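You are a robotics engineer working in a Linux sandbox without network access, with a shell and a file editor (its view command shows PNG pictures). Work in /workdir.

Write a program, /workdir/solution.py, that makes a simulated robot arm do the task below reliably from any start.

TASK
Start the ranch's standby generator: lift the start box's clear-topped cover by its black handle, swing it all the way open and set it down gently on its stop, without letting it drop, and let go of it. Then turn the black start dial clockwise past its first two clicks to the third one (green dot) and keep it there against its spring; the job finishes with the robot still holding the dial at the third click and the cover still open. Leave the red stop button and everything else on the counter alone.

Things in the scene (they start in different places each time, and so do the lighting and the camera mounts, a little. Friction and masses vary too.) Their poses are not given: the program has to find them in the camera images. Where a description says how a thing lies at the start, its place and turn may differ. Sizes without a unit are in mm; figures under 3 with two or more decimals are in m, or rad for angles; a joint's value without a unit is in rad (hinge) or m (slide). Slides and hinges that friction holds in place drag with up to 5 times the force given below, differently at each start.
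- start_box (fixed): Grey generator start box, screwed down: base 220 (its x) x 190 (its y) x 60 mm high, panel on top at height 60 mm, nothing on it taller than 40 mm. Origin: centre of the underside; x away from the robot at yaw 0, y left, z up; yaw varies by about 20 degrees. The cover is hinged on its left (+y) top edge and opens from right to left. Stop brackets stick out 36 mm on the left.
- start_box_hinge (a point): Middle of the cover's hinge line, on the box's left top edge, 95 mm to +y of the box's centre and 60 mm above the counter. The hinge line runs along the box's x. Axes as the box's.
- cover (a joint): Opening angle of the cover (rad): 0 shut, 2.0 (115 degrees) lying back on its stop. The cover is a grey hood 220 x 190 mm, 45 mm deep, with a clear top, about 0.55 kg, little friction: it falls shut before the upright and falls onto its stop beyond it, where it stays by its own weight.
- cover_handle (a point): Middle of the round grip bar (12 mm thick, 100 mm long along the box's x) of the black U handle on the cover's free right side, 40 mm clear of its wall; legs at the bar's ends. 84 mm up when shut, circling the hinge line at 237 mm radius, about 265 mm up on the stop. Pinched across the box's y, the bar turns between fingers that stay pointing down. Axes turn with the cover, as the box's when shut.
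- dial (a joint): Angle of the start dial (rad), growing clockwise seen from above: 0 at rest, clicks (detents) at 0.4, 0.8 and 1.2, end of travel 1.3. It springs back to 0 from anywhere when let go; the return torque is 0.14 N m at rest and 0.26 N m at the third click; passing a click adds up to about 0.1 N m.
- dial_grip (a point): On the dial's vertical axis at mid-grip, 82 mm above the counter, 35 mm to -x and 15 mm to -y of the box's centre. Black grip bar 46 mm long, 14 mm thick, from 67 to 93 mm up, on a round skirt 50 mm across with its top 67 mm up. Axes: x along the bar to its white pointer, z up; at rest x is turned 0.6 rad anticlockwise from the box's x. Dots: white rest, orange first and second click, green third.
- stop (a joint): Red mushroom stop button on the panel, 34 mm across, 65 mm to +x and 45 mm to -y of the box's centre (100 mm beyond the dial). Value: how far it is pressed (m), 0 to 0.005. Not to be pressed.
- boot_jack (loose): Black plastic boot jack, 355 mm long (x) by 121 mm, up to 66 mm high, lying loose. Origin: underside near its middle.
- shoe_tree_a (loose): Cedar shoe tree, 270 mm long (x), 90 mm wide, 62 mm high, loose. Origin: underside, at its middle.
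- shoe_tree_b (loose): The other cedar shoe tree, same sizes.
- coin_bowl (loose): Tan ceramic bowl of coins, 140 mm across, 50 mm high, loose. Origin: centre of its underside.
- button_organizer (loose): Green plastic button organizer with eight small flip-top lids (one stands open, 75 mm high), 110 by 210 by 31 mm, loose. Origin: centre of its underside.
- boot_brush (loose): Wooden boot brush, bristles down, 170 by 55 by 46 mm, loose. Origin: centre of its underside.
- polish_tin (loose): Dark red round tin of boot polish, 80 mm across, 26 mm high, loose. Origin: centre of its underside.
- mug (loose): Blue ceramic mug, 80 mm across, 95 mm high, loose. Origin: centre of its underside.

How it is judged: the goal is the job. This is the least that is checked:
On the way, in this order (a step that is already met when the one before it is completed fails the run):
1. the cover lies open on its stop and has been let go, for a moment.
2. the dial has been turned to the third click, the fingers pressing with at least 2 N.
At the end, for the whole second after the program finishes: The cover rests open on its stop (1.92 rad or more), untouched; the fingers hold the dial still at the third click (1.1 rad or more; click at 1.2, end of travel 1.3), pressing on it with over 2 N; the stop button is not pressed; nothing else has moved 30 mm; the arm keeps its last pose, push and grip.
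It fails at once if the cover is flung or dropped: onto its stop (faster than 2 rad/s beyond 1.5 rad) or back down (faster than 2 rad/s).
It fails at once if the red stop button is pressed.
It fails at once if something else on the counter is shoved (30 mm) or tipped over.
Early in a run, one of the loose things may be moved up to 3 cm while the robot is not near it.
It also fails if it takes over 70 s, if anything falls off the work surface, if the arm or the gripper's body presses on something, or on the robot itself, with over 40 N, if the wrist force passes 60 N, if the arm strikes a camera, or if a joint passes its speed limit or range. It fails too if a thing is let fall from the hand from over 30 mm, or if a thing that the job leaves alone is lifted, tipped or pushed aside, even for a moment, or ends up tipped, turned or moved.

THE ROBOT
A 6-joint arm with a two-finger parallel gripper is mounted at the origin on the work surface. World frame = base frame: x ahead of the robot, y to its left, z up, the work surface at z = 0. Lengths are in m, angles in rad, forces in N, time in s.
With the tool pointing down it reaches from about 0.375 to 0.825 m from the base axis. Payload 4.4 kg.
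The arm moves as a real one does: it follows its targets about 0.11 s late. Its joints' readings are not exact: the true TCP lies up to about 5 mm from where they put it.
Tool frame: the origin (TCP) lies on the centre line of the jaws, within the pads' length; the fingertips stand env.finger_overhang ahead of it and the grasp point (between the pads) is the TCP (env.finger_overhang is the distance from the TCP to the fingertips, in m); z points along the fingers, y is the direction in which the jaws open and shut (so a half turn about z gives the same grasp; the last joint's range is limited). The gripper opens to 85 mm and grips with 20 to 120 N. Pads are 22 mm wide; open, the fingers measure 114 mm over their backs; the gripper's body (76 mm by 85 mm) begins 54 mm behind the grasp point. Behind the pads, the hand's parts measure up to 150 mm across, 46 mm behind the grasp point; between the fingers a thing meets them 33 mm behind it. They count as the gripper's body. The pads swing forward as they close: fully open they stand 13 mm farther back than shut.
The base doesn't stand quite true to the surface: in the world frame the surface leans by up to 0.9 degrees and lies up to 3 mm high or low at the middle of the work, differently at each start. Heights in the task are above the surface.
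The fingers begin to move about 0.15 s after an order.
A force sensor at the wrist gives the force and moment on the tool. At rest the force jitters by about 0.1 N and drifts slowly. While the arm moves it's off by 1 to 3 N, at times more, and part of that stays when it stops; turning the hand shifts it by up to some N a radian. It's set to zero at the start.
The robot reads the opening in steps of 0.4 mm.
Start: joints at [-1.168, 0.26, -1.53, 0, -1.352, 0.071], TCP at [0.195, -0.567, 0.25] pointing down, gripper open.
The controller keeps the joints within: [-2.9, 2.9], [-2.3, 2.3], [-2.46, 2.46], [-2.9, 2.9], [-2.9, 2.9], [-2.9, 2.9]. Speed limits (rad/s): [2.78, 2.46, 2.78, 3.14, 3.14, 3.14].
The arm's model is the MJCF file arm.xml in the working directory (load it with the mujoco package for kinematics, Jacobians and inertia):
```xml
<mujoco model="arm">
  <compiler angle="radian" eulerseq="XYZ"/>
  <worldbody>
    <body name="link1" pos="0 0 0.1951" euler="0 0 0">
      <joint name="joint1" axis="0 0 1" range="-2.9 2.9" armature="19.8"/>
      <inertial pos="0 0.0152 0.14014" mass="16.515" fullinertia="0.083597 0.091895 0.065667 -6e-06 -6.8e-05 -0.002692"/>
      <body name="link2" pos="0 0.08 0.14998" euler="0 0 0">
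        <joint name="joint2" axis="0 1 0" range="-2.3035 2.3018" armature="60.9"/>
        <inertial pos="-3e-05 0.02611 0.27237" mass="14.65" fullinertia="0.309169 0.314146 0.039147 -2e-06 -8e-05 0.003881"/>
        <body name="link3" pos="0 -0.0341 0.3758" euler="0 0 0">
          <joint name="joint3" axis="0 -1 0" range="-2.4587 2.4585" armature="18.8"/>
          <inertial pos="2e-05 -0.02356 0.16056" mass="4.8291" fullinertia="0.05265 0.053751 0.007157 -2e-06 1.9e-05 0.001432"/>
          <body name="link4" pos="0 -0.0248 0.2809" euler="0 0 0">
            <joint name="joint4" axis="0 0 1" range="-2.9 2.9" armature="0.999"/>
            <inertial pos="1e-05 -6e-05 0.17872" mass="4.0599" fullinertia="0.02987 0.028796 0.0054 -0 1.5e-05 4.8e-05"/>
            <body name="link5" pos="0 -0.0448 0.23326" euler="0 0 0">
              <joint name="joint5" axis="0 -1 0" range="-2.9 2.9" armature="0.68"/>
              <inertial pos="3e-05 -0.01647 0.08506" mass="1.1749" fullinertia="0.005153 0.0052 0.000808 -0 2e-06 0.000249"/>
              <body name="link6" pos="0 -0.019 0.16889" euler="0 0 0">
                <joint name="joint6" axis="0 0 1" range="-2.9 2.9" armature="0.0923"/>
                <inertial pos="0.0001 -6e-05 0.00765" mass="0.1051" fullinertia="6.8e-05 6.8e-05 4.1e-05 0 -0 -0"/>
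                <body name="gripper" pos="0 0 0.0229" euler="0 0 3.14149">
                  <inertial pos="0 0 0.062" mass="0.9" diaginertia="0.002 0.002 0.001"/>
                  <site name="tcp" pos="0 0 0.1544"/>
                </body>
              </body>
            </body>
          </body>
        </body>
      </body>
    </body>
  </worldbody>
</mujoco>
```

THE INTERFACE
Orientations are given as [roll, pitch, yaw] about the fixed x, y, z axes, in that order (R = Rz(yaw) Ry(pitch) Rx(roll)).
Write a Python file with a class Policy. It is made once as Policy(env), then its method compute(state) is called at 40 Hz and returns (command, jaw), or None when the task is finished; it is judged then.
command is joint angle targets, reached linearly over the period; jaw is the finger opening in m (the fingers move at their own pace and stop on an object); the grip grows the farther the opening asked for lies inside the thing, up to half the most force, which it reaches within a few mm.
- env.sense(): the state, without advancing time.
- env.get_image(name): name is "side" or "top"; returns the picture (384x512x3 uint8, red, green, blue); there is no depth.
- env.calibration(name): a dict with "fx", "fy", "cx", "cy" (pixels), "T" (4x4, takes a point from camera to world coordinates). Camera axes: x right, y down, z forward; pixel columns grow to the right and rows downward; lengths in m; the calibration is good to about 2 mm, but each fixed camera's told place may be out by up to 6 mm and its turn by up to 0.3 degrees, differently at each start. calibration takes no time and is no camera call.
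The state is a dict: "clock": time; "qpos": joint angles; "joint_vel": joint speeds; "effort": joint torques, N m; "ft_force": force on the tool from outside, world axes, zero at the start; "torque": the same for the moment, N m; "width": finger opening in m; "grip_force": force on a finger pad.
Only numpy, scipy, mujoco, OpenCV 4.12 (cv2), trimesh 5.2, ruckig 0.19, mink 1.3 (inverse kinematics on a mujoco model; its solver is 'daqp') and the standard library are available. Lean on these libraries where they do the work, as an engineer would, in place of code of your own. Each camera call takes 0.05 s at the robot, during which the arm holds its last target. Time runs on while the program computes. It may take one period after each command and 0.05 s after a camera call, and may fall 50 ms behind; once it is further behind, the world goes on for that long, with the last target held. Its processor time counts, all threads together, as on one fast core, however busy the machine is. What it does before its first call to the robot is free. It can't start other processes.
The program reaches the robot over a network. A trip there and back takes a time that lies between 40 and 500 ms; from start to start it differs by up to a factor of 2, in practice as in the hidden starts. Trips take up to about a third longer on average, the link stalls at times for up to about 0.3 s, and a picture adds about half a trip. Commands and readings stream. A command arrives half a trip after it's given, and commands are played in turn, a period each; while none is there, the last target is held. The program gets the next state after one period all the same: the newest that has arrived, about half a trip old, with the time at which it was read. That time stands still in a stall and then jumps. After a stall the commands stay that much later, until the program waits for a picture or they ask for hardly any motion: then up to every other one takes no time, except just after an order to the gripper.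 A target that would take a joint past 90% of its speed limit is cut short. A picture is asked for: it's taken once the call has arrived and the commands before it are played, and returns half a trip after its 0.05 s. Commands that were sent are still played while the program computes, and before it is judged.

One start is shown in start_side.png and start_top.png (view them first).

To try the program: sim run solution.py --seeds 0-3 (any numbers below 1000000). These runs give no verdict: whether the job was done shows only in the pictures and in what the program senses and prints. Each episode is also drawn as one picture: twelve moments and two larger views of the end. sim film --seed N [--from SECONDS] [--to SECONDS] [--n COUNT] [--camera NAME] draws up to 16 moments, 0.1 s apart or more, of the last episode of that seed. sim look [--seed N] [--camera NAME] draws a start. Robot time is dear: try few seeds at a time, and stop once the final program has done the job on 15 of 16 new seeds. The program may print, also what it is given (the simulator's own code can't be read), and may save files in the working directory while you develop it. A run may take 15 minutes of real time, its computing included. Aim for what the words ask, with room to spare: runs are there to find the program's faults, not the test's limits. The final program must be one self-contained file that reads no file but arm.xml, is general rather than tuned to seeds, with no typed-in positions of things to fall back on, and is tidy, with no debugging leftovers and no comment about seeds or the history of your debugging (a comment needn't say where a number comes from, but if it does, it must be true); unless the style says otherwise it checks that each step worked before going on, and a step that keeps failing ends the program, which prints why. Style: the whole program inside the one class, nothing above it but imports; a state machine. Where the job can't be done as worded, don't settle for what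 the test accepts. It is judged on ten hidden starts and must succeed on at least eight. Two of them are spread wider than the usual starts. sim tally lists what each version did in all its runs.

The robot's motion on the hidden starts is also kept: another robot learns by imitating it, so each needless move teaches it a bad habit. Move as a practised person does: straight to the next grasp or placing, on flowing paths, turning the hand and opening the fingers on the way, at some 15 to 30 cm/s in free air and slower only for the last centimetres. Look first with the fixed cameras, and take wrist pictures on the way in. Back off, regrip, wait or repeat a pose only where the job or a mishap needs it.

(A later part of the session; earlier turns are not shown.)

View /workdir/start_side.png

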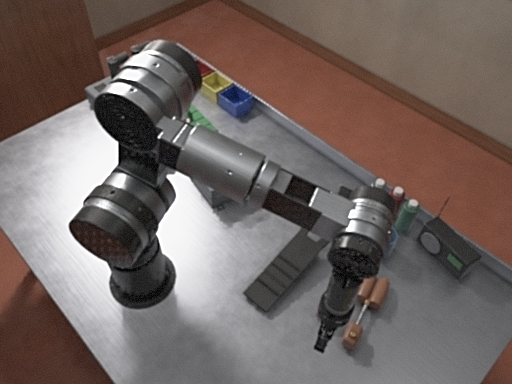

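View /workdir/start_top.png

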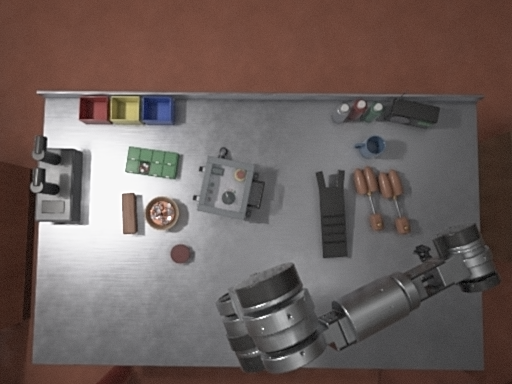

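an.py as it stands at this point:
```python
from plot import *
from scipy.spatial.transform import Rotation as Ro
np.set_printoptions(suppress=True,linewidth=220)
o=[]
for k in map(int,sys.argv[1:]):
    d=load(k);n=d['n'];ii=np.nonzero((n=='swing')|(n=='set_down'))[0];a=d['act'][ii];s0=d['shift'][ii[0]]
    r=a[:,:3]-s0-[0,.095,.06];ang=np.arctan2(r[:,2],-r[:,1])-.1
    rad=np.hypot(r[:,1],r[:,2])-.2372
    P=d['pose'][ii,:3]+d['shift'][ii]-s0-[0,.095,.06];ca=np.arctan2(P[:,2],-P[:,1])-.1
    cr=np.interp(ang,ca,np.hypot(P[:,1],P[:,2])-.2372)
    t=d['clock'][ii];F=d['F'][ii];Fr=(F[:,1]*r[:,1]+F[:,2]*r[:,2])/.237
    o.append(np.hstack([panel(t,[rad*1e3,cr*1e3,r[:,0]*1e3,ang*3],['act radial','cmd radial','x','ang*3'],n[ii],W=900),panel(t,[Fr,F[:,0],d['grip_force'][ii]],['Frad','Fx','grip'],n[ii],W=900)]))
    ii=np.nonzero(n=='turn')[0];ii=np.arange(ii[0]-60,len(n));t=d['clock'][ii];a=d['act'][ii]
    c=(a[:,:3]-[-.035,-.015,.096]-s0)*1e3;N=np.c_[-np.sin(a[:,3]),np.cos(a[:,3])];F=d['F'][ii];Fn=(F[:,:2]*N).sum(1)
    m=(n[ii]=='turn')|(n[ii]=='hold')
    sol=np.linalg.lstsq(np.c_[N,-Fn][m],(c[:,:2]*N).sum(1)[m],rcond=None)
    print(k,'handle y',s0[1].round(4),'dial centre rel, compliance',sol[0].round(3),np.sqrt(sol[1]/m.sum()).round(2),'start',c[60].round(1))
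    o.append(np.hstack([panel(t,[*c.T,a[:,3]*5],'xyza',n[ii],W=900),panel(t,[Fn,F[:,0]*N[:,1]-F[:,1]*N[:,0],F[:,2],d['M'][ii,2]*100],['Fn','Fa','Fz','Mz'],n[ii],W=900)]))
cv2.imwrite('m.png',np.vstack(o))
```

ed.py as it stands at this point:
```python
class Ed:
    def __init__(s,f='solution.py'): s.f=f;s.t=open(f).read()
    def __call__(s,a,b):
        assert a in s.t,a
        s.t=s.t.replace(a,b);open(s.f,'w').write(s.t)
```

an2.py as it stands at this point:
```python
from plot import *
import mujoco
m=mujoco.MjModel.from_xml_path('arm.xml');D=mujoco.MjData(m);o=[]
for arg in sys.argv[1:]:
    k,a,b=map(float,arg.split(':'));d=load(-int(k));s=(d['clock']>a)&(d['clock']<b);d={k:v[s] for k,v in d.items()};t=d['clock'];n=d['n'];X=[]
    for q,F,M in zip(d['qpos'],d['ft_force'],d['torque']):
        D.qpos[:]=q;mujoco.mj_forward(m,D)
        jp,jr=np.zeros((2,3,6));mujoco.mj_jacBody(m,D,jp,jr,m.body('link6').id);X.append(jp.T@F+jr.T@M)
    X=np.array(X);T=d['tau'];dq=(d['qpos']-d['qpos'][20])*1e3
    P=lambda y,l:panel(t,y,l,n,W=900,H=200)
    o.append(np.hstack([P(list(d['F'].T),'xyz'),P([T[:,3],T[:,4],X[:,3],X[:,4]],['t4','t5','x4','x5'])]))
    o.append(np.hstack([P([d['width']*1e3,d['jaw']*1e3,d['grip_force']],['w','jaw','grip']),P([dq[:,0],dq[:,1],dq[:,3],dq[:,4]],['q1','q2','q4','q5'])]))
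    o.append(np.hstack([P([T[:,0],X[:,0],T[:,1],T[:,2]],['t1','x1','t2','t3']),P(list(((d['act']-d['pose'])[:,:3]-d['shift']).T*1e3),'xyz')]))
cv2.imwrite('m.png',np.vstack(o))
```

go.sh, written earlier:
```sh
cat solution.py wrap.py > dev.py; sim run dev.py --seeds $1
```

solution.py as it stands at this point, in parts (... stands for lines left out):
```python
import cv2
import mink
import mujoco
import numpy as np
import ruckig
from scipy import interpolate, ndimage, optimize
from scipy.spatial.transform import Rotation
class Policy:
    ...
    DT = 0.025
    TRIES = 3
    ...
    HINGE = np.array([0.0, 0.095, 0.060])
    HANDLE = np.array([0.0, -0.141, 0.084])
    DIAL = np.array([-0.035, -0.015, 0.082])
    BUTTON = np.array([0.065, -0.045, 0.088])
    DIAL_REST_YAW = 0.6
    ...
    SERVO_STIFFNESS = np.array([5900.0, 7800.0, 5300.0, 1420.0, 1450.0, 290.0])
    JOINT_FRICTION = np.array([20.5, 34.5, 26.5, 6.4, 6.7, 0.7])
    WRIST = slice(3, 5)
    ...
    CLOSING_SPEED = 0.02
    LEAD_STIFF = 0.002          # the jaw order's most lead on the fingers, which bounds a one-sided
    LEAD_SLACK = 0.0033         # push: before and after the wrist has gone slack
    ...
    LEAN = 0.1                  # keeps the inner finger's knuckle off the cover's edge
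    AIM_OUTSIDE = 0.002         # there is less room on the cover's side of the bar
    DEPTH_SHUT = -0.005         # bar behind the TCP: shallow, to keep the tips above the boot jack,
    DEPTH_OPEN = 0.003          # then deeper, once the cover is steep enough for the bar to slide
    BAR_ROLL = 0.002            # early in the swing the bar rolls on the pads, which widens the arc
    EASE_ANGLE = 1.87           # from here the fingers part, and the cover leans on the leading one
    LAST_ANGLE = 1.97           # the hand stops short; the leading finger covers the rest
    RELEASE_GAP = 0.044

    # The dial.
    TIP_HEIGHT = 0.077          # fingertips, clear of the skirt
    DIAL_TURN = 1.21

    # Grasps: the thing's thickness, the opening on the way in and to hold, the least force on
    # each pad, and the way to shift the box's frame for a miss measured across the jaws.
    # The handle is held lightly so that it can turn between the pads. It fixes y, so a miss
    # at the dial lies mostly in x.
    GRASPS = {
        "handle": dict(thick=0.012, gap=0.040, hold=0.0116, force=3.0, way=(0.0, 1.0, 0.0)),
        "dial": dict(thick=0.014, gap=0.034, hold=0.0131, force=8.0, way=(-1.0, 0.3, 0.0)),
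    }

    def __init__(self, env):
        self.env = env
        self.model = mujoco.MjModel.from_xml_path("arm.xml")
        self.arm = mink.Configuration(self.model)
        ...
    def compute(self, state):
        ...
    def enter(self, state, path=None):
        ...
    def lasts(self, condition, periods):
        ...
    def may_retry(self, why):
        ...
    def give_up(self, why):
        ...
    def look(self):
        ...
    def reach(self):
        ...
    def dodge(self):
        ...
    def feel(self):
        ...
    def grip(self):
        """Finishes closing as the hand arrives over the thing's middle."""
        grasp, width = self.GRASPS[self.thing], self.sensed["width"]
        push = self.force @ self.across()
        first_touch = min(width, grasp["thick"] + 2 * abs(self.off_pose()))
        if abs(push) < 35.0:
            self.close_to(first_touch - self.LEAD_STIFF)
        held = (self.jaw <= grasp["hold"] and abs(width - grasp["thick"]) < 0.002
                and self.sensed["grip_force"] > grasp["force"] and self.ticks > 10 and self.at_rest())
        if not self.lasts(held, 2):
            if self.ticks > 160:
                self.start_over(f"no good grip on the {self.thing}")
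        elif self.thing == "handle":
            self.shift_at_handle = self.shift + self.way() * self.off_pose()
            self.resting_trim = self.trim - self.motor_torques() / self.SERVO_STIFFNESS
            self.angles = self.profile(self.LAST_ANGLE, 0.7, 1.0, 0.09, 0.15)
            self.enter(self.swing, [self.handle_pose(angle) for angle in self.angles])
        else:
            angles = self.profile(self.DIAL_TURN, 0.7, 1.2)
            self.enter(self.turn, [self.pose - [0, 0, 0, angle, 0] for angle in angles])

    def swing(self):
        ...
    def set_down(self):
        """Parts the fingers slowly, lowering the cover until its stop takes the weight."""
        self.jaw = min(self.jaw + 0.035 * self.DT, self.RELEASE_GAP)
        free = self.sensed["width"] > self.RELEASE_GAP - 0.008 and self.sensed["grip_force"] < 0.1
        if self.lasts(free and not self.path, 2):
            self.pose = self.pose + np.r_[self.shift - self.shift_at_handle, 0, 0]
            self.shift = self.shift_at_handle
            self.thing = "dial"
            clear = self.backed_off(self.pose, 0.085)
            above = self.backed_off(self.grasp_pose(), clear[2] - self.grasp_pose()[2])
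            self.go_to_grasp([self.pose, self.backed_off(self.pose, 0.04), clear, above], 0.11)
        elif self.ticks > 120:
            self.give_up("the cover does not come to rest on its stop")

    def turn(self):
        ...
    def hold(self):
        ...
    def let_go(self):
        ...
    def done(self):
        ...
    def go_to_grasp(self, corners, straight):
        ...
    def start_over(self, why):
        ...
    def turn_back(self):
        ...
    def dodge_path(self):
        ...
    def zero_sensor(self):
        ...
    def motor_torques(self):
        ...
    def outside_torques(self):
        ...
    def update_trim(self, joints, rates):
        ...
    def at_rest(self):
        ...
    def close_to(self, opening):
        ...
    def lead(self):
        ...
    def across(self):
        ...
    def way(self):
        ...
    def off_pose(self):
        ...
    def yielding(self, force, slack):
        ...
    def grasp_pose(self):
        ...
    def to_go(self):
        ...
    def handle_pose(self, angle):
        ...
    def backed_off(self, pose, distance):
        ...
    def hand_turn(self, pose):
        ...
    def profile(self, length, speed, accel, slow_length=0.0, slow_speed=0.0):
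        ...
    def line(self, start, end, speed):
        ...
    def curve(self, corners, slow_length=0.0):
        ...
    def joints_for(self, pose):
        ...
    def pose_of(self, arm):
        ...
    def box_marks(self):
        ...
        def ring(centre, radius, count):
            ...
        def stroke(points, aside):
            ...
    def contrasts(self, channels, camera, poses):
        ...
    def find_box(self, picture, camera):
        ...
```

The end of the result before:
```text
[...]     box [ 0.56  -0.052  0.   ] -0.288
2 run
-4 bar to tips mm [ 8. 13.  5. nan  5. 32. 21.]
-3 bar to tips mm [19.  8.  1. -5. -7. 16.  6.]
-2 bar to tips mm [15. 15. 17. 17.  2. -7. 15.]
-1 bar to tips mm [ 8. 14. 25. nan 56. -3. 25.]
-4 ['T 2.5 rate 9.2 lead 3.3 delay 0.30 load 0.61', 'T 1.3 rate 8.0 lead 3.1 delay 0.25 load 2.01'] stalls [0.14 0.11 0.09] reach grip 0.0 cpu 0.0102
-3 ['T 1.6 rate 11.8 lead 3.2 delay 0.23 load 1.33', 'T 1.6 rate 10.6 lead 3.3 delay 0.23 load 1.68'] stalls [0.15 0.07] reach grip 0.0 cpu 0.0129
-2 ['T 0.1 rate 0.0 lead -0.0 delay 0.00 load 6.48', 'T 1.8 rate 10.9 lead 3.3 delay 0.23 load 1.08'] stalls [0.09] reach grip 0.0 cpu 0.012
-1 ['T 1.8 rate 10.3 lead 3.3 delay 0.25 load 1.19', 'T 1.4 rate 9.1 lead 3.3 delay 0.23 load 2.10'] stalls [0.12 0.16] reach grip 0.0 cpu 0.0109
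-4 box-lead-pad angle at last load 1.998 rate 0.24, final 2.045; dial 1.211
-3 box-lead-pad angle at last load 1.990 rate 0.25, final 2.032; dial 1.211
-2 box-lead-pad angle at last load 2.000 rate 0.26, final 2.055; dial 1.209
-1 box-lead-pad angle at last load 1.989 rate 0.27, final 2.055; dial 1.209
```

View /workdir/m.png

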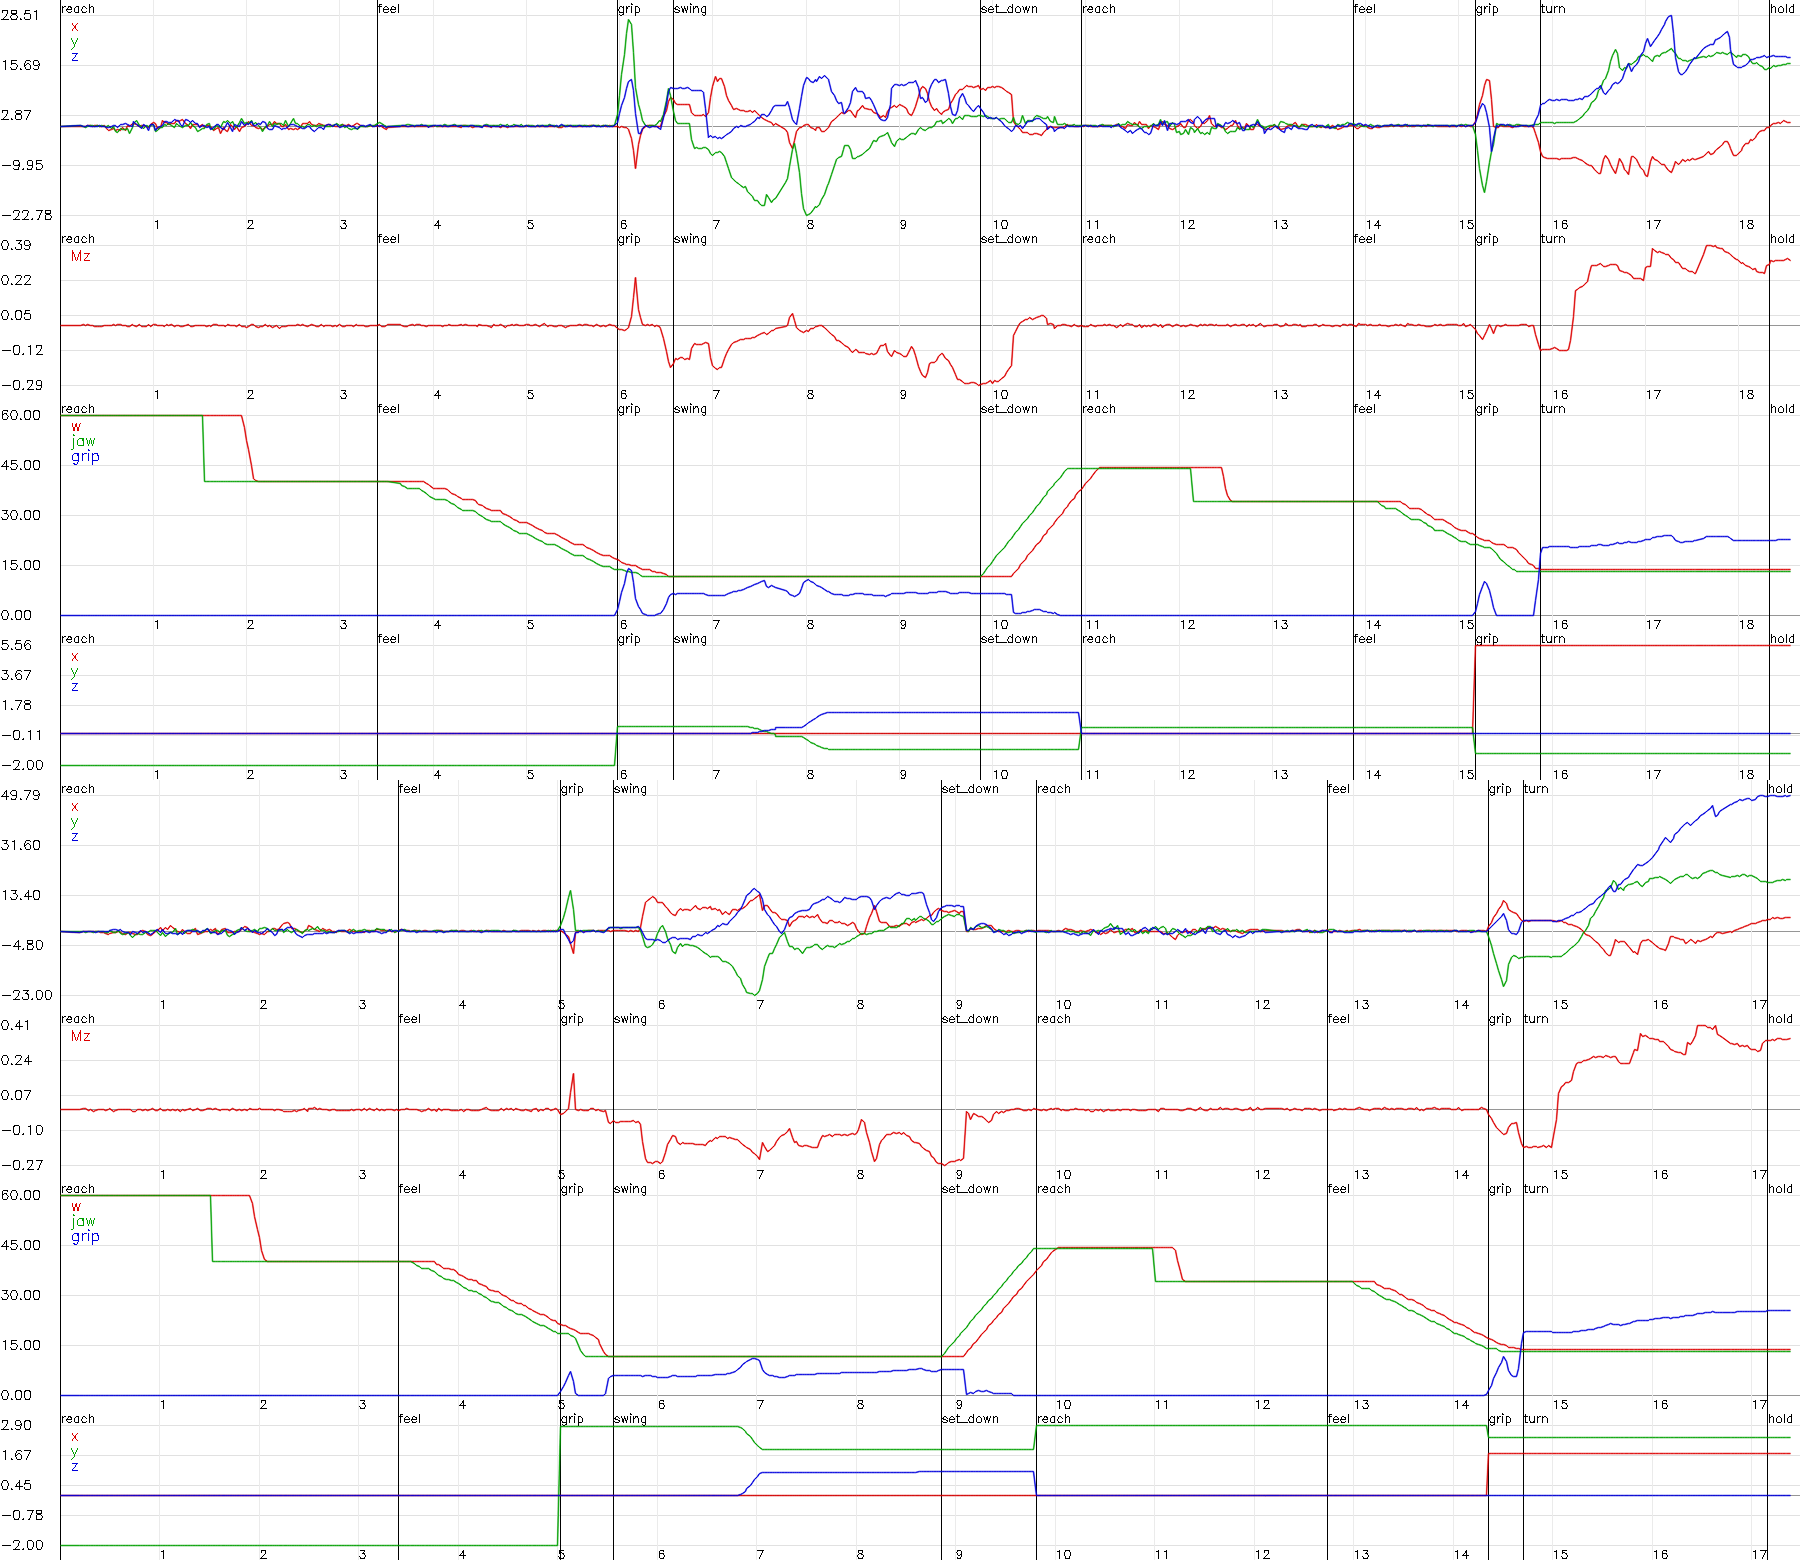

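```bash
cd /workdir; python an.py -12 -11 -10 -9 -8 -7 -6 -5 -4 -3 -2 -1; python - <<'E'
from ed import Ed
R=Ed()
a=R.t.index('        if self.to_go() < 0.05 and');b=R.t.index('    def dodge(')
R(R.t[a:b],'''        if self.to_go() < 0.05 and (np.linalg.norm(self.force) > 5.0 or self.pushed()):
            if self.may_retry(f"a finger bumps on the way to the {self.thing}"):
                self.enter(self.dodge, self.dodge_path())
            return
        self.zero_sensor()
        # Waiting to see the arm arrive also lets the link work off late commands.
        left = np.linalg.norm((self.pose_of(self.arm_as_read) - self.pose)[:3])
        if not self.path and self.at_rest() and left < 0.003:
            self.enter(self.feel)
        elif self.lasts(not self.path, 120):
            self.give_up(f"the arm does not get to the {self.thing}")

''')
R('''        if self.sensed["grip_force"] > 1.0 and (abs(push) > 2.0 or width < grasp["thick"] + 0.0005):
''','''        if self.pushed() or (self.sensed["grip_force"] > 1.0 and width < grasp["thick"] + 0.0005):
''')
R('''            self.slack = True
''','')
a=R.t.index('            # Closing only once');b=R.t.index('    def grip(')
R(R.t[a:b],'''            self.close_to(max(self.jaw - self.CLOSING_SPEED * self.DT, width - self.lead()))

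''')
R('''    def at_rest(self):''','''    def pushed(self):
        """Whether something presses on one pad."""
        return self.sensed["grip_force"] > 1.0 and abs(self.force @ self.across()) > 2.0

    def at_rest(self):''')
a=R.t.index('        elif self.thing == "handle":\n            self.shift_at');b=R.t.index('            self.angles =')
R(R.t[a:b],'''            return
        self.note_preload()
        if self.thing == "handle":
            self.shift_at_handle = self.shift + self.way() * self.off_pose()
''')
a=R.t.index('    def update_trim(');b=R.t.index('    def pushed(')
R(R.t[a:b],'''    def note_preload(self):
        """Notes, at rest in a grasp, where the joints stand and how far their servos are wound up."""
        self.standing = self.sensed["qpos"] - self.arm.q
        self.preload = self.motor_torques() + self.SERVO_STIFFNESS * self.standing
        self.preload[self.WRIST] = 0.0      # unloaded while the fingers closed

    def update_trim(self, rates):
        """Offsets on the joint targets that keep the stiff, sticky arm from fighting the box."""
        if self.state in (self.swing, self.set_down):
            # Each joint's target leads it by what its friction would make it lag.
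            drag = self.JOINT_FRICTION * np.tanh(rates / 0.008)
            self.trim += 0.4 * (self.standing + (drag - self.preload) / self.SERVO_STIFFNESS - self.trim)
        elif self.state in (self.feel, self.grip):
            self.trim[self.WRIST] = self.slack_trim(0.0)[self.WRIST]
        elif self.state in (self.turn, self.hold):
            self.trim[:5] = self.slack_trim(self.preload)[:5]
        else:
            self.trim *= 0.9

    def slack_trim(self, preload):
        """Makes joints give way: their targets follow their readings, and their motors help an
        outside load against the friction, too weakly to move them on their own."""
        limit = 0.7 * self.JOINT_FRICTION
        wanted = np.clip(self.ASSIST * self.outside_torques(), -limit, limit)
        nudge = (wanted - preload + 0.6 * (wanted - self.motor_torques())) / self.SERVO_STIFFNESS
        return np.clip(self.sensed["qpos"] + nudge - self.arm.q, -0.04, 0.04)

''')
R("self.update_trim(joints, (joints","self.update_trim((joints")
R("self.trim, self.resting_trim, self.slack = np.zeros(6), None, False","self.trim, self.standing, self.preload = np.zeros((3, 6))")
R("    WRIST = slice","    ASSIST = np.array([2.0, 2.0, 2.0, 1.1, 1.1, 0.0])     # motor torque per outside torque, when slack\n    WRIST = slice")
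R("the slack wrist takes up any miss","the slack arm takes up any miss")
E
F='look->\|drawn\|printed\|reach->feel\|The cover is\|peaks (f'; for s in 134 0-1 6; do sh go.sh $s | grep -v "$F"; done;python an.py -4 -3 -2 -1;  python an2.py 4:13.5:19 1:15:23
```

View /workdir/m.png

```text
-12 handle y 0.0008 dial centre rel, compliance [1.794 1.02  0.018] [0.02] start [-0.  -0.4  0.3]
-11 handle y 0.0014 dial centre rel, compliance [ 5.88  -0.112  0.019] [0.02] start [ 3.6 -2.   0.4]
-10 handle y -0.0029 dial centre rel, compliance [2.972 1.245 0.018] [0.02] start [ 0.4 -0.5  0.2]
-9 handle y 0.0002 dial centre rel, compliance [1.306 0.481 0.016] [0.02] start [ 0.2 -0.3  0.2]
-8 handle y -0.0015 dial centre rel, compliance [0.689 1.256 0.02 ] [0.02] start [0.1 1.1 0.2]
-7 handle y -0.0034 dial centre rel, compliance [-6.297  1.388  0.018] [0.01] start [-4.9  2.2  0.8]
-6 handle y -0.0042 dial centre rel, compliance [1.236 0.605 0.017] [0.01] start [-0.1 -0.4  0.2]
-5 handle y 0.0004 dial centre rel, compliance [9.164 1.576 0.019] [0.02] start [ 5.3 -1.6  0.3]
-4 handle y 0.0004 dial centre rel, compliance [8.597 0.232 0.02 ] [0.02] start [ 5.8 -1.8 -0.2]
-3 handle y 0.0029 dial centre rel, compliance [3.699 0.979 0.021] [0.02] start [ 0.6 -0.9  0.2]
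-2 handle y -0.0159 dial centre rel, compliance [1.699 1.895 0.017] [0.02] start [-0.   0.7  0.2]
-1 handle y -0.0068 dial centre rel, compliance [-5.57   0.701  0.018] [0.01] start [-5.1  0.7  0.7]
seed 134: ran (18.77 s, 0.09 s of it while the program computed)
    5.03 feel->grip shift [0.  2.9 0. ] F [0.4 2.4 1. ] Mz -0.02 w 21.1 g 1.2
    5.56 grip->swing shift [0.  2.9 0. ] F [0.4 1.5 1.6] Mz -0.05 w 11.7 g 5.7
    8.86 swing->set_down shift [0.  1.8 1.1] F [8.2 4.9 8.7] Mz -0.27 w 11.7 g 7.5
    9.81 set_down->reach shift [0.  2.9 0. ] F [ 0.3 -0.1  0.2] Mz 0.00 w 37.3 g 0.0
    14.36 feel->grip shift [1.7 2.4 0. ] F [ 1.7 -1.8  0.6] Mz -0.02 w 17.0 g 1.2
    14.71 grip->turn shift [1.7 2.4 0. ] F [ 3.9 -9.4  4. ] Mz -0.18 w 13.6 g 18.8
    17.16 turn->hold shift [1.7 2.4 0. ] F [ 1.1 16.  33.3] Mz 0.33 w 13.6 g 22.8
    peaks {'look': 0, 'reach': 4, 'feel': 3, 'grip': 24, 'swing': 31, 'set_down': 14, 'turn': 45, 'hold': 38}
    box [ 0.464 -0.078  0.   ] 0.162
1 run
seed 0: ran (20.45 s, 0.1 s of it while the program computed)
    6.00 feel->grip shift [ 0.  -5.3  0. ] F [-0.2 -3.9  0.6] Mz 0.00 w 18.5 g 1.8
    6.80 grip->swing shift [ 0.  -5.3  0. ] F [ -9.4 -18.1  -1.6] Mz 0.07 w 12.1 g 9.1
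    10.10 swing->set_down shift [ 0.  -6.1  1.5] F [-5.1  7.5 16.4] Mz 0.06 w 11.7 g 8.3
    11.15 set_down->reach shift [ 0.  -4.8  0. ] F [-0.6 -0.3 -0.2] Mz 0.00 w 37.7 g 0.0
    16.00 feel->grip shift [-1.5 -4.3  0. ] F [-3.9  4.2  3. ] Mz 0.01 w 16.2 g 2.9
    16.32 grip->turn shift [-1.5 -4.3  0. ] F [ 0.8 13.9 -9.3] Mz 0.02 w 13.6 g 16.0
    18.77 turn->hold shift [-1.5 -4.3  0. ] F [ -2.6 -20.7  -4.7] Mz 0.32 w 13.6 g 21.8
    peaks {'look': 0, 'reach': 4, 'feel': 7, 'grip': 27, 'swing': 27, 'set_down': 19, 'turn': 21, 'hold': 20}
    box [0.523 0.076 0.   ] -0.341
seed 1: ran (21.46 s, 0.11 s of it while the program computed)
    Trying again: a finger bumps on the way to the handle
    4.41 reach->dodge shift [  0.  -12.1   0. ] F [ 0.5 -2.4  2.7] Mz -0.02 w 40.0 g 1.5
    4.90 dodge->reach shift [  0.  -12.1   0. ] F [-0.1  0.9 -0.3] Mz 0.01 w 40.0 g 0.0
    7.73 feel->grip shift [  0.  -14.7   0. ] F [ 0.3 -2.9  0.1] Mz -0.01 w 17.7 g 1.7
    8.21 grip->swing shift [  0.  -14.7   0. ] F [  5.4 -16.4  -1.4] Mz -0.13 w 13.2 g 8.5
    11.50 swing->set_down shift [  0.  -15.4   0.1] F [11.5  2.6  3.4] Mz -0.35 w 11.7 g 8.1
    12.47 set_down->reach shift [  0.  -13.7   0. ] F [0.3 0.3 0.3] Mz 0.00 w 37.3 g 0.0
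    17.11 feel->grip shift [  1.6 -14.2   0. ] F [ 2.1 -2.8  0.9] Mz -0.03 w 16.6 g 1.9
    17.41 grip->turn shift [  1.6 -14.2   0. ] F [ 8.1 -1.7  4.5] Mz -0.16 w 13.6 g 14.2
    19.86 turn->hold shift [  1.6 -14.2   0. ] F [ 4.5 12.5 25.9] Mz 0.29 w 13.6 g 22.6
    peaks {'look': 0, 'reach': 4, 'dodge': 14, 'feel': 4, 'grip': 25, 'swing': 21, 'set_down': 12, 'turn': 32, 'hold': 30}
    box [0.467 0.171 0.   ] 0.461
2 run
seed 6: ran (20.82 s, 0.1 s of it while the program computed)
    6.39 feel->grip shift [0. 1. 0.] F [-0.5  2.3  0.7] Mz -0.03 w 17.7 g 1.2
    6.94 grip->swing shift [0. 1. 0.] F [-0.7  4.9  1.7] Mz -0.09 w 11.7 g 7.0
    10.24 swing->set_down shift [0. 1. 0.] F [10.1  2.1  4.6] Mz -0.36 w 11.7 g 7.9
    11.27 set_down->reach shift [0. 1. 0.] F [-0.3 -0.5  0.1] Mz 0.00 w 37.7 g 0.0
    16.24 feel->grip shift [0.5 0.9 0. ] F [ 1.3 -3.3  1. ] Mz -0.05 w 14.7 g 1.7
    16.54 grip->turn shift [0.5 0.9 0. ] F [-1.6  1.6  7.7] Mz -0.29 w 13.6 g 21.7
    18.99 turn->hold shift [0.5 0.9 0. ] F [9.3 7.2 9.6] Mz 0.24 w 13.6 g 21.0
    peaks {'look': 0, 'reach': 4, 'feel': 4, 'grip': 19, 'swing': 16, 'set_down': 14, 'turn': 25, 'hold': 16}
    box [0.614 0.088 0.   ] -0.264
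1 run
-4 handle y 0.0029 dial centre rel, compliance [3.645 0.954 0.019] [0.02] start [ 0.6 -0.9  0.2]
-3 handle y -0.0147 dial centre rel, compliance [1.653 0.833 0.018] [0.02] start [0.4 0.1 0.3]
-2 handle y -0.0053 dial centre rel, compliance [-2.466  0.19   0.02 ] [0.02] start [-0.7  1.1  0.4]
-1 handle y 0.001 dial centre rel, compliance [1.842 0.957 0.018] [0.02] start [ 0.2 -0.3  0.3]
```

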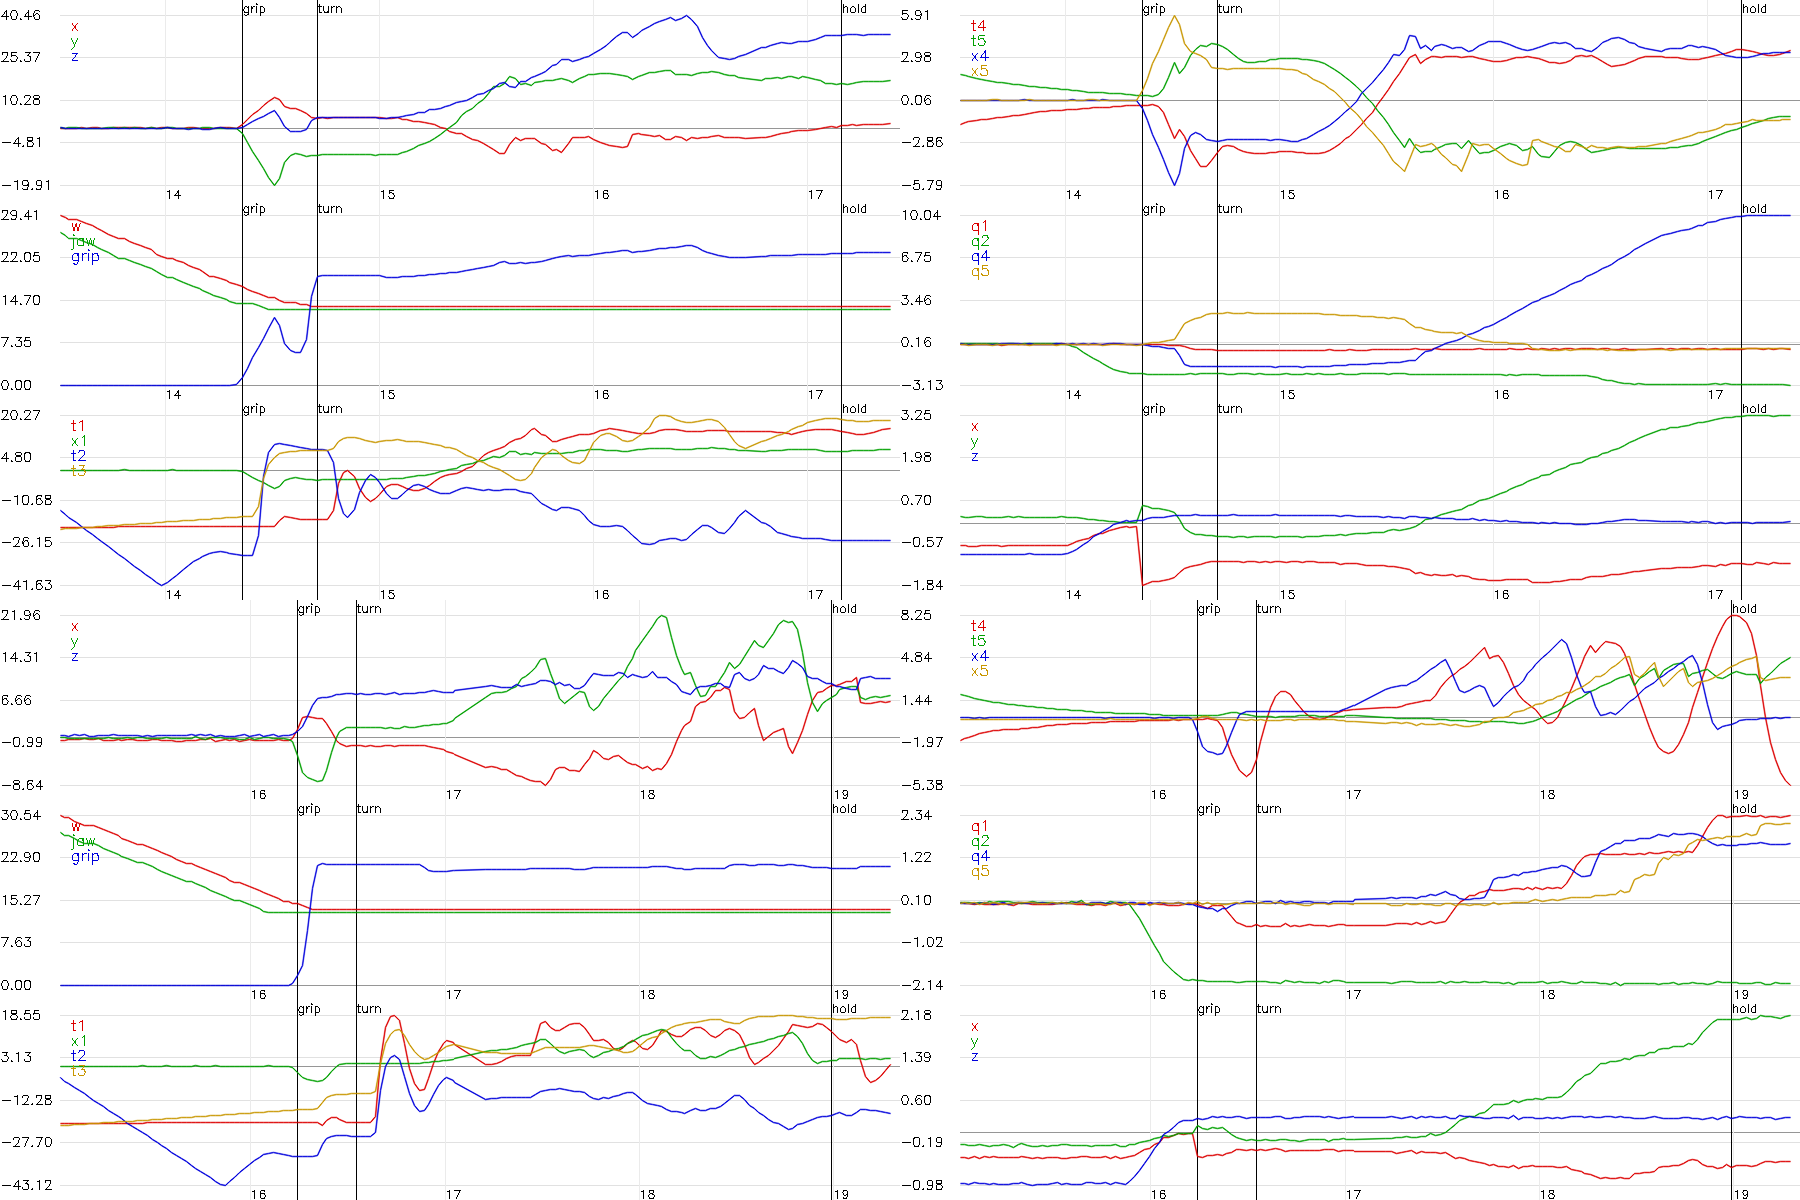

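```bash
cd /workdir; python - <<'E'
from ed import Ed
R=Ed()
R("way=(-1.0, 0.3, 0.0)","way=(1.0, 0.0, 0.0)")
R("lies mostly in x","lies in x")
R("self.shift + self.way() * self.off_pose()","self.shift.copy()")
R('''            self.pose = self.pose + np.r_[self.shift - self.shift_at_handle, 0, 0]
            self.shift = self.shift_at_handle
''','''            shift = self.shift_at_handle + [0.0, self.DIAL_ASIDE, 0.0]
            self.pose, self.shift = self.pose + np.r_[self.shift - shift, 0, 0], shift
''')
R("    DIAL_TURN =","    DIAL_ASIDE = 0.0007         # mean measured offset in y from where the handle puts the dial\n    DIAL_TURN =")
R("0.6 * (wanted","0.45 * (wanted")
R('''            if self.ticks > 160:
                self.start_over''','''            if self.ticks > 160:
                self.start_over''')
E
sed -n 1,400p solution.py
```

```text
import cv2
import mink
import mujoco
import numpy as np
import ruckig
from scipy import interpolate, ndimage, optimize
from scipy.spatial.transform import Rotation


class Policy:
    """Opens the start box's cover, then turns the dial to its third click and holds it.

    A state machine; each state is a method that runs once a period:
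        look -> reach -> feel -> grip -> swing -> set_down
             -> reach -> feel -> grip -> turn -> hold -> done

    A hand pose is (x, y, z, yaw, lean) in the box's frame; lean tips the hand about the
    box's x, away from the hinge. The top camera places that frame to about a centimetre,
    and `shift` holds the correction found by touch.
    """

    DT = 0.025
    TRIES = 3

    # The box, in its own frame.
    HINGE = np.array([0.0, 0.095, 0.060])
    HANDLE = np.array([0.0, -0.141, 0.084])
    DIAL = np.array([-0.035, -0.015, 0.082])
    BUTTON = np.array([0.065, -0.045, 0.088])
    DIAL_REST_YAW = 0.6

    # The joint servos: in contact they act as springs (N m/rad) against dry friction (N m).
    SERVO_STIFFNESS = np.array([5900.0, 7800.0, 5300.0, 1420.0, 1450.0, 290.0])
    JOINT_FRICTION = np.array([20.5, 34.5, 26.5, 6.4, 6.7, 0.7])
    ASSIST = np.array([2.0, 2.0, 2.0, 1.1, 1.1, 0.0])     # motor torque per outside torque, when slack
    WRIST = slice(3, 5)

    # The hand.
    CLOSING_SPEED = 0.02
    LEAD_STIFF = 0.002          # the jaw order's most lead on the fingers, which bounds a one-sided
    LEAD_SLACK = 0.0033         # push: before and after the wrist has gone slack

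    # The cover.
    LEAN = 0.1                  # keeps the inner finger's knuckle off the cover's edge
    AIM_OUTSIDE = 0.002         # there is less room on the cover's side of the bar
    DEPTH_SHUT = -0.005         # bar behind the TCP: shallow, to keep the tips above the boot jack,
    DEPTH_OPEN = 0.003          # then deeper, once the cover is steep enough for the bar to slide
    BAR_ROLL = 0.002            # early in the swing the bar rolls on the pads, which widens the arc
    EASE_ANGLE = 1.87           # from here the fingers part, and the cover leans on the leading one
    LAST_ANGLE = 1.97           # the hand stops short; the leading finger covers the rest
    RELEASE_GAP = 0.044

    # The dial.
    TIP_HEIGHT = 0.077          # fingertips, clear of the skirt
    DIAL_ASIDE = 0.0007         # mean measured offset in y from where the handle puts the dial
    DIAL_TURN = 1.21

    # Grasps: the thing's thickness, the opening on the way in and to hold, the least force on
    # each pad, and the way to shift the box's frame for a miss measured across the jaws.
    # The handle is held lightly so that it can turn between the pads. It fixes y, so a miss
    # at the dial lies in x.
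    GRASPS = {
        "handle": dict(thick=0.012, gap=0.040, hold=0.0116, force=3.0, way=(0.0, 1.0, 0.0)),
        "dial": dict(thick=0.014, gap=0.034, hold=0.0131, force=8.0, way=(1.0, 0.0, 0.0)),
    }

    def __init__(self, env):
        self.env = env
        self.model = mujoco.MjModel.from_xml_path("arm.xml")
        self.arm = mink.Configuration(self.model)
        self.arm_as_read = mink.Configuration(self.model)
        self.tcp_task = mink.FrameTask("tcp", "site", position_cost=1.0, orientation_cost=0.5)
        self.limits = [mink.ConfigurationLimit(self.model)]
        self.marks = self.box_marks()
        self.box, self.box_turn = None, np.eye(3)
        self.shift, self.shift_at_handle = np.zeros(3), None
        self.pose, self.lookout, self.jaw = None, None, 0.085
        self.path, self.angles = [], None
        self.thing = "handle"
        self.force_zero, self.moment_zero = np.zeros(3), np.zeros(3)
        self.trim, self.standing, self.preload = np.zeros((3, 6))
        self.mishaps = {}
        self.enter(self.look)

    def compute(self, state):
        self.sensed = state
        self.force = self.box_turn.T @ (state["ft_force"] - self.force_zero)
        self.moment = self.box_turn.T @ (state["torque"] - self.moment_zero)
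        self.arm_as_read.update(state["qpos"])
        self.ticks += 1
        if self.path:
            self.pose = self.path.pop(0)
        self.state()
        if self.state == self.done:
            return None
        if self.pose is None:
            return state["qpos"], self.jaw
        before = self.arm.q
        joints = self.joints_for(self.pose)
        self.update_trim((joints - before) / self.DT)
        return joints + self.trim, self.jaw

    def enter(self, state, path=None):
        """Switches state; a path, one pose a period, replaces the one being played."""
        self.state, self.ticks, self.streak = state, 0, 0
        if path is not None:
            self.path = list(path)

    def lasts(self, condition, periods):
        """True once the condition has held for so many periods on end (one use per state)."""
        self.streak = self.streak + 1 if condition else 0
        return self.streak >= periods

    def may_retry(self, why):
        self.mishaps[why] = self.mishaps.get(why, 0) + 1
        if self.mishaps[why] >= self.TRIES:
            self.give_up(why)
            return False
        print("Trying again:", why)
        return True

    def give_up(self, why):
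        print("Giving up:", why)
        self.enter(self.done)

    # ---------------------------------------------------------------- states

    def look(self):
        """Finds the box, once the arm is out of the picture, and sets off for the handle."""
        if self.path:
            return
        found = self.find_box(self.env.get_image("top"), self.env.calibration("top"))
        if found is None:
            self.may_retry("the shut start box is not in the top camera's picture")
            return
        if self.pose is None:
            self.arm.update(self.sensed["qpos"])
        self.box = np.r_[found[:2], 0.0]
        self.box_turn = Rotation.from_euler("z", found[2]).as_matrix()
        self.shift = np.array([0.0, -self.AIM_OUTSIDE, 0.0])
        self.pose = self.lookout = self.pose_of(self.arm)
        above = self.backed_off(self.grasp_pose(), 0.15)
        self.go_to_grasp([self.pose, 0.3 * self.pose + 0.7 * above, above], 0.07)

    def reach(self):
        """Brings the open fingers astride the thing, watching for a bump on the last stretch."""
        if self.to_go() < 0.22:
            self.jaw = self.GRASPS[self.thing]["gap"]
        if self.to_go() < 0.05 and (np.linalg.norm(self.force) > 5.0 or self.pushed()):
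            if self.may_retry(f"a finger bumps on the way to the {self.thing}"):
                self.enter(self.dodge, self.dodge_path())
            return
        self.zero_sensor()
        # Waiting to see the arm arrive also lets the link work off late commands.
        left = np.linalg.norm((self.pose_of(self.arm_as_read) - self.pose)[:3])
        if not self.path and self.at_rest() and left < 0.003:
            self.enter(self.feel)
        elif self.lasts(not self.path, 120):
            self.give_up(f"the arm does not get to the {self.thing}")

    def dodge(self):
        """Backs out of a bump, to one side, then goes in again."""
        if not self.path and np.linalg.norm(self.force) < 4.0:
            self.enter(self.reach, self.line(self.pose, self.grasp_pose(), 0.03))
        elif self.ticks > 80:
            self.give_up(f"a finger is stuck at the {self.thing}")

    def feel(self):
        """Closes until a pad touches; the opening then tells where the thing's middle is."""
        grasp, width = self.GRASPS[self.thing], self.sensed["width"]
        push = self.force @ self.across()
        if self.pushed() or (self.sensed["grip_force"] > 1.0 and width < grasp["thick"] + 0.0005):
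            miss = self.off_pose() + np.sign(push) * max(width - grasp["thick"], 0.0) / 2
            self.shift += self.way() * miss
            self.enter(self.grip)
        elif self.lasts(width < grasp["thick"], 12) or self.ticks > 400:
            self.start_over(f"the fingers find no {self.thing}")
        else:
            self.zero_sensor()
            self.close_to(max(self.jaw - self.CLOSING_SPEED * self.DT, width - self.lead()))

    def grip(self):
        """Finishes closing as the hand arrives over the thing's middle."""
        grasp, width = self.GRASPS[self.thing], self.sensed["width"]
        push = self.force @ self.across()
        first_touch = min(width, grasp["thick"] + 2 * abs(self.off_pose()))
        if abs(push) < 35.0:
            self.close_to(first_touch - self.LEAD_STIFF)
        held = (self.jaw <= grasp["hold"] and abs(width - grasp["thick"]) < 0.002
                and self.sensed["grip_force"] > grasp["force"] and self.ticks > 10 and self.at_rest())
        if not self.lasts(held, 2):
            if self.ticks > 160:
                self.start_over(f"no good grip on the {self.thing}")
            return
        self.note_preload()
        if self.thing == "handle":
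            self.shift_at_handle = self.shift.copy()
            self.angles = self.profile(self.LAST_ANGLE, 0.7, 1.0, 0.09, 0.15)
            self.enter(self.swing, [self.handle_pose(angle) for angle in self.angles])
        else:
            angles = self.profile(self.DIAL_TURN, 0.7, 1.2)
            self.enter(self.turn, [self.pose - [0, 0, 0, angle, 0] for angle in angles])

    def swing(self):
        """Carries the handle round the hinge, giving way along the radius."""
        outward = self.pose[:3] - self.HINGE
        outward /= np.linalg.norm(outward)
        self.shift += outward * self.yielding(self.force @ outward, 15.0)
        if self.lasts(self.sensed["grip_force"] < 0.2, 12):
            self.give_up("the handle slipped out of the fingers")
        elif self.angles[self.ticks - 1] >= self.EASE_ANGLE:
            self.enter(self.set_down)

    def set_down(self):
        """Parts the fingers slowly, lowering the cover until its stop takes the weight."""
        self.jaw = min(self.jaw + 0.035 * self.DT, self.RELEASE_GAP)
        free = self.sensed["width"] > self.RELEASE_GAP - 0.008 and self.sensed["grip_force"] < 0.1
        if self.lasts(free and not self.path, 2):
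            shift = self.shift_at_handle + [0.0, self.DIAL_ASIDE, 0.0]
            self.pose, self.shift = self.pose + np.r_[self.shift - shift, 0, 0], shift
            self.thing = "dial"
            clear = self.backed_off(self.pose, 0.085)
            above = self.backed_off(self.grasp_pose(), clear[2] - self.grasp_pose()[2])
            self.go_to_grasp([self.pose, self.backed_off(self.pose, 0.04), clear, above], 0.11)
        elif self.ticks > 120:
            self.give_up("the cover does not come to rest on its stop")

    def turn(self):
        """Turns the hand about the dial's axis; the slack arm takes up any miss."""
        if not self.path:
            self.enter(self.hold)

    def hold(self):
        """Ends once the hand stands at the third click and feels the spring."""
        turned = self.grasp_pose()[3] - self.pose_of(self.arm_as_read)[3]
        holding = (abs(turned - self.DIAL_TURN) < 0.03 and 0.12 < self.moment[2] < 0.6
                   and self.sensed["grip_force"] > self.GRASPS["dial"]["force"])
        if self.lasts(holding, 10):
            print("The cover is open and the dial is held at its third click.")
            self.enter(self.done)
        elif self.ticks > 80:
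            self.turn_back()

    def let_go(self):
        """Opens the fingers after a failed grasp and backs out for another."""
        if self.path:
            return
        gap = self.GRASPS[self.thing]["gap"]
        self.jaw = gap
        if self.sensed["width"] < gap - 0.002:
            if self.ticks > 200:
                self.give_up("the fingers do not open")
        elif self.thing == "handle":
            out = [self.backed_off(self.pose, distance) for distance in (0.0, 0.07, 0.15)]
            self.enter(self.look, self.curve(out + [self.lookout]))
        else:
            self.enter(self.dodge, self.line(self.pose, self.backed_off(self.pose, 0.03), 0.1))

    def done(self):
        """The final state: `compute` returns None."""

    # ---------------------------------------------------------------- transitions

    def go_to_grasp(self, corners, straight):
        """Sets off round the corners to the grasp, ending straight along the fingers."""
        goal = self.grasp_pose()
        self.enter(self.reach, self.curve(corners + [self.backed_off(goal, straight), goal], 0.024))

    def start_over(self, why):
        if self.may_retry(why):
            self.enter(self.let_go, [])

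    def turn_back(self):
        if self.may_retry("the dial is not felt at its third click"):
            self.enter(self.let_go, [self.pose + [0, 0, 0, angle, 0]
                                     for angle in self.profile(self.DIAL_TURN, 0.7, 1.2)])

    def dodge_path(self):
        """Shifts the frame the way a bump points and returns the path out of it."""
        self.shift = self.shift + self.way() * np.sign(self.force @ self.across()) * 0.010
        self.pose = self.backed_off(self.pose_of(self.arm_as_read), 0.004)
        return self.line(self.pose, self.backed_off(self.grasp_pose(), self.to_go() + 0.008), 0.1)

    # ---------------------------------------------------------------- touch

    def zero_sensor(self):
        """Lets the sensor's zero follow its drift while nothing touches the fingers."""
        if self.sensed["grip_force"] < 0.1:
            self.force_zero += 0.08 * (self.sensed["ft_force"] - self.force_zero)
            self.moment_zero += 0.08 * (self.sensed["torque"] - self.moment_zero)

    def motor_torques(self):
        """What the motors give beyond holding the arm's weight."""
        weight = np.zeros(6)
        mujoco.mj_comVel(self.model, self.arm_as_read.data)
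        mujoco.mj_rne(self.model, self.arm_as_read.data, 0, weight)
        return self.sensed["effort"] - weight

    def outside_torques(self):
        """The load on the hand, as torques at the joints."""
        linear, angular = np.zeros((2, 3, 6))
        mujoco.mj_jacBody(self.model, self.arm_as_read.data, linear, angular, self.model.body("link6").id)
        return linear.T @ self.box_turn @ self.force + angular.T @ self.box_turn @ self.moment

    def note_preload(self):
        """Notes, at rest in a grasp, where the joints stand and how far their servos are wound up."""
        self.standing = self.sensed["qpos"] - self.arm.q
        self.preload = self.motor_torques() + self.SERVO_STIFFNESS * self.standing
        self.preload[self.WRIST] = 0.0      # unloaded while the fingers closed

    def update_trim(self, rates):
        """Offsets on the joint targets that keep the stiff, sticky arm from fighting the box."""
        if self.state in (self.swing, self.set_down):
            # Each joint's target leads it by what its friction would make it lag.
            drag = self.JOINT_FRICTION * np.tanh(rates / 0.008)
            self.trim += 0.4 * (self.standing + (drag - self.preload) / self.SERVO_STIFFNESS - self.trim)
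        elif self.state in (self.feel, self.grip):
            self.trim[self.WRIST] = self.slack_trim(0.0)[self.WRIST]
        elif self.state in (self.turn, self.hold):
            self.trim[:5] = self.slack_trim(self.preload)[:5]
        else:
            self.trim *= 0.9

    def slack_trim(self, preload):
        """Makes joints give way: their targets follow their readings, and their motors help an
        outside load against the friction, too weakly to move them on their own."""
        limit = 0.7 * self.JOINT_FRICTION
        wanted = np.clip(self.ASSIST * self.outside_torques(), -limit, limit)
        nudge = (wanted - preload + 0.45 * (wanted - self.motor_torques())) / self.SERVO_STIFFNESS
        return np.clip(self.sensed["qpos"] + nudge - self.arm.q, -0.04, 0.04)

    def pushed(self):
        """Whether something presses on one pad."""
        return self.sensed["grip_force"] > 1.0 and abs(self.force @ self.across()) > 2.0

    def at_rest(self):
        return np.abs(self.sensed["joint_vel"]).max() < 0.01

    def close_to(self, opening):
        self.jaw = min(self.jaw, max(opening, self.GRASPS[self.thing]["hold"]))

    def lead(self):
        load = np.abs(self.motor_torques() / self.JOINT_FRICTION)[self.WRIST].max()
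        return self.LEAD_SLACK if load < 0.5 else self.LEAD_STIFF

    def across(self):
        return self.hand_turn(self.pose)[:, 1]

    def way(self):
        """The shift that moves the hand one unit across the jaws."""
        way = np.array(self.GRASPS[self.thing]["way"])
        return way / (way @ self.across())

    def off_pose(self):
        """How far the hand stands from its ordered place, across the jaws."""
        return (self.pose_of(self.arm_as_read) - self.pose)[:3] @ self.across()

    def yielding(self, force, slack):
        """One period's step away from the part of a force that exceeds the slack."""
        return np.clip(0.0006 * (force - np.clip(force, -slack, slack)), -0.015, 0.015) * self.DT

    # ---------------------------------------------------------------- motion

    def grasp_pose(self):
        if self.thing == "handle":
            return self.handle_pose(0.0)
        height = self.TIP_HEIGHT + self.env.finger_overhang
        return np.r_[self.DIAL[:2], height, self.DIAL_REST_YAW, 0.0]

    def to_go(self):
        return np.linalg.norm((self.pose - self.grasp_pose())[:3])

    def handle_pose(self, angle):
        """The hand's pose on the handle with the cover open by this angle."""
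        spoke = Rotation.from_euler("x", -angle).apply(self.HANDLE - self.HINGE)
        bar = self.HINGE + spoke * (1 + self.BAR_ROLL * min(angle, 1.0) / np.linalg.norm(spoke))
        depth = np.interp(angle, [0.8, 1.7], [self.DEPTH_SHUT, self.DEPTH_OPEN])
        return self.backed_off(np.r_[bar, 0.0, self.LEAN], -depth)

    def backed_off(self, pose, distance):
        """The pose drawn back along the fingers."""
        return pose + distance * np.array([0.0, -np.sin(pose[4]), np.cos(pose[4]), 0.0, 0.0])

    def hand_turn(self, pose):
        return Rotation.from_euler("xzx", [np.pi, pose[3], pose[4]]).as_matrix()

    def profile(self, length, speed, accel, slow_length=0.0, slow_speed=0.0):
        """Jerk-limited distances, one a period, from rest to rest with a slow last stretch."""
        legs = [(length - slow_length, slow_speed, speed)]
        if slow_length:
            legs.append((length, 0.0, slow_speed))
        planner, order = ruckig.Ruckig(1), ruckig.InputParameter(1)
        order.max_acceleration, order.max_jerk = [accel], [8 * accel]
        distances, time = [], self.DT
        for end, end_speed, top_speed in legs:
            order.target_position, order.target_velocity = [end], [end_speed]
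            order.max_velocity = [top_speed]
            leg = ruckig.Trajectory(1)
            planner.calculate(order, leg)
            while time < leg.duration:
```

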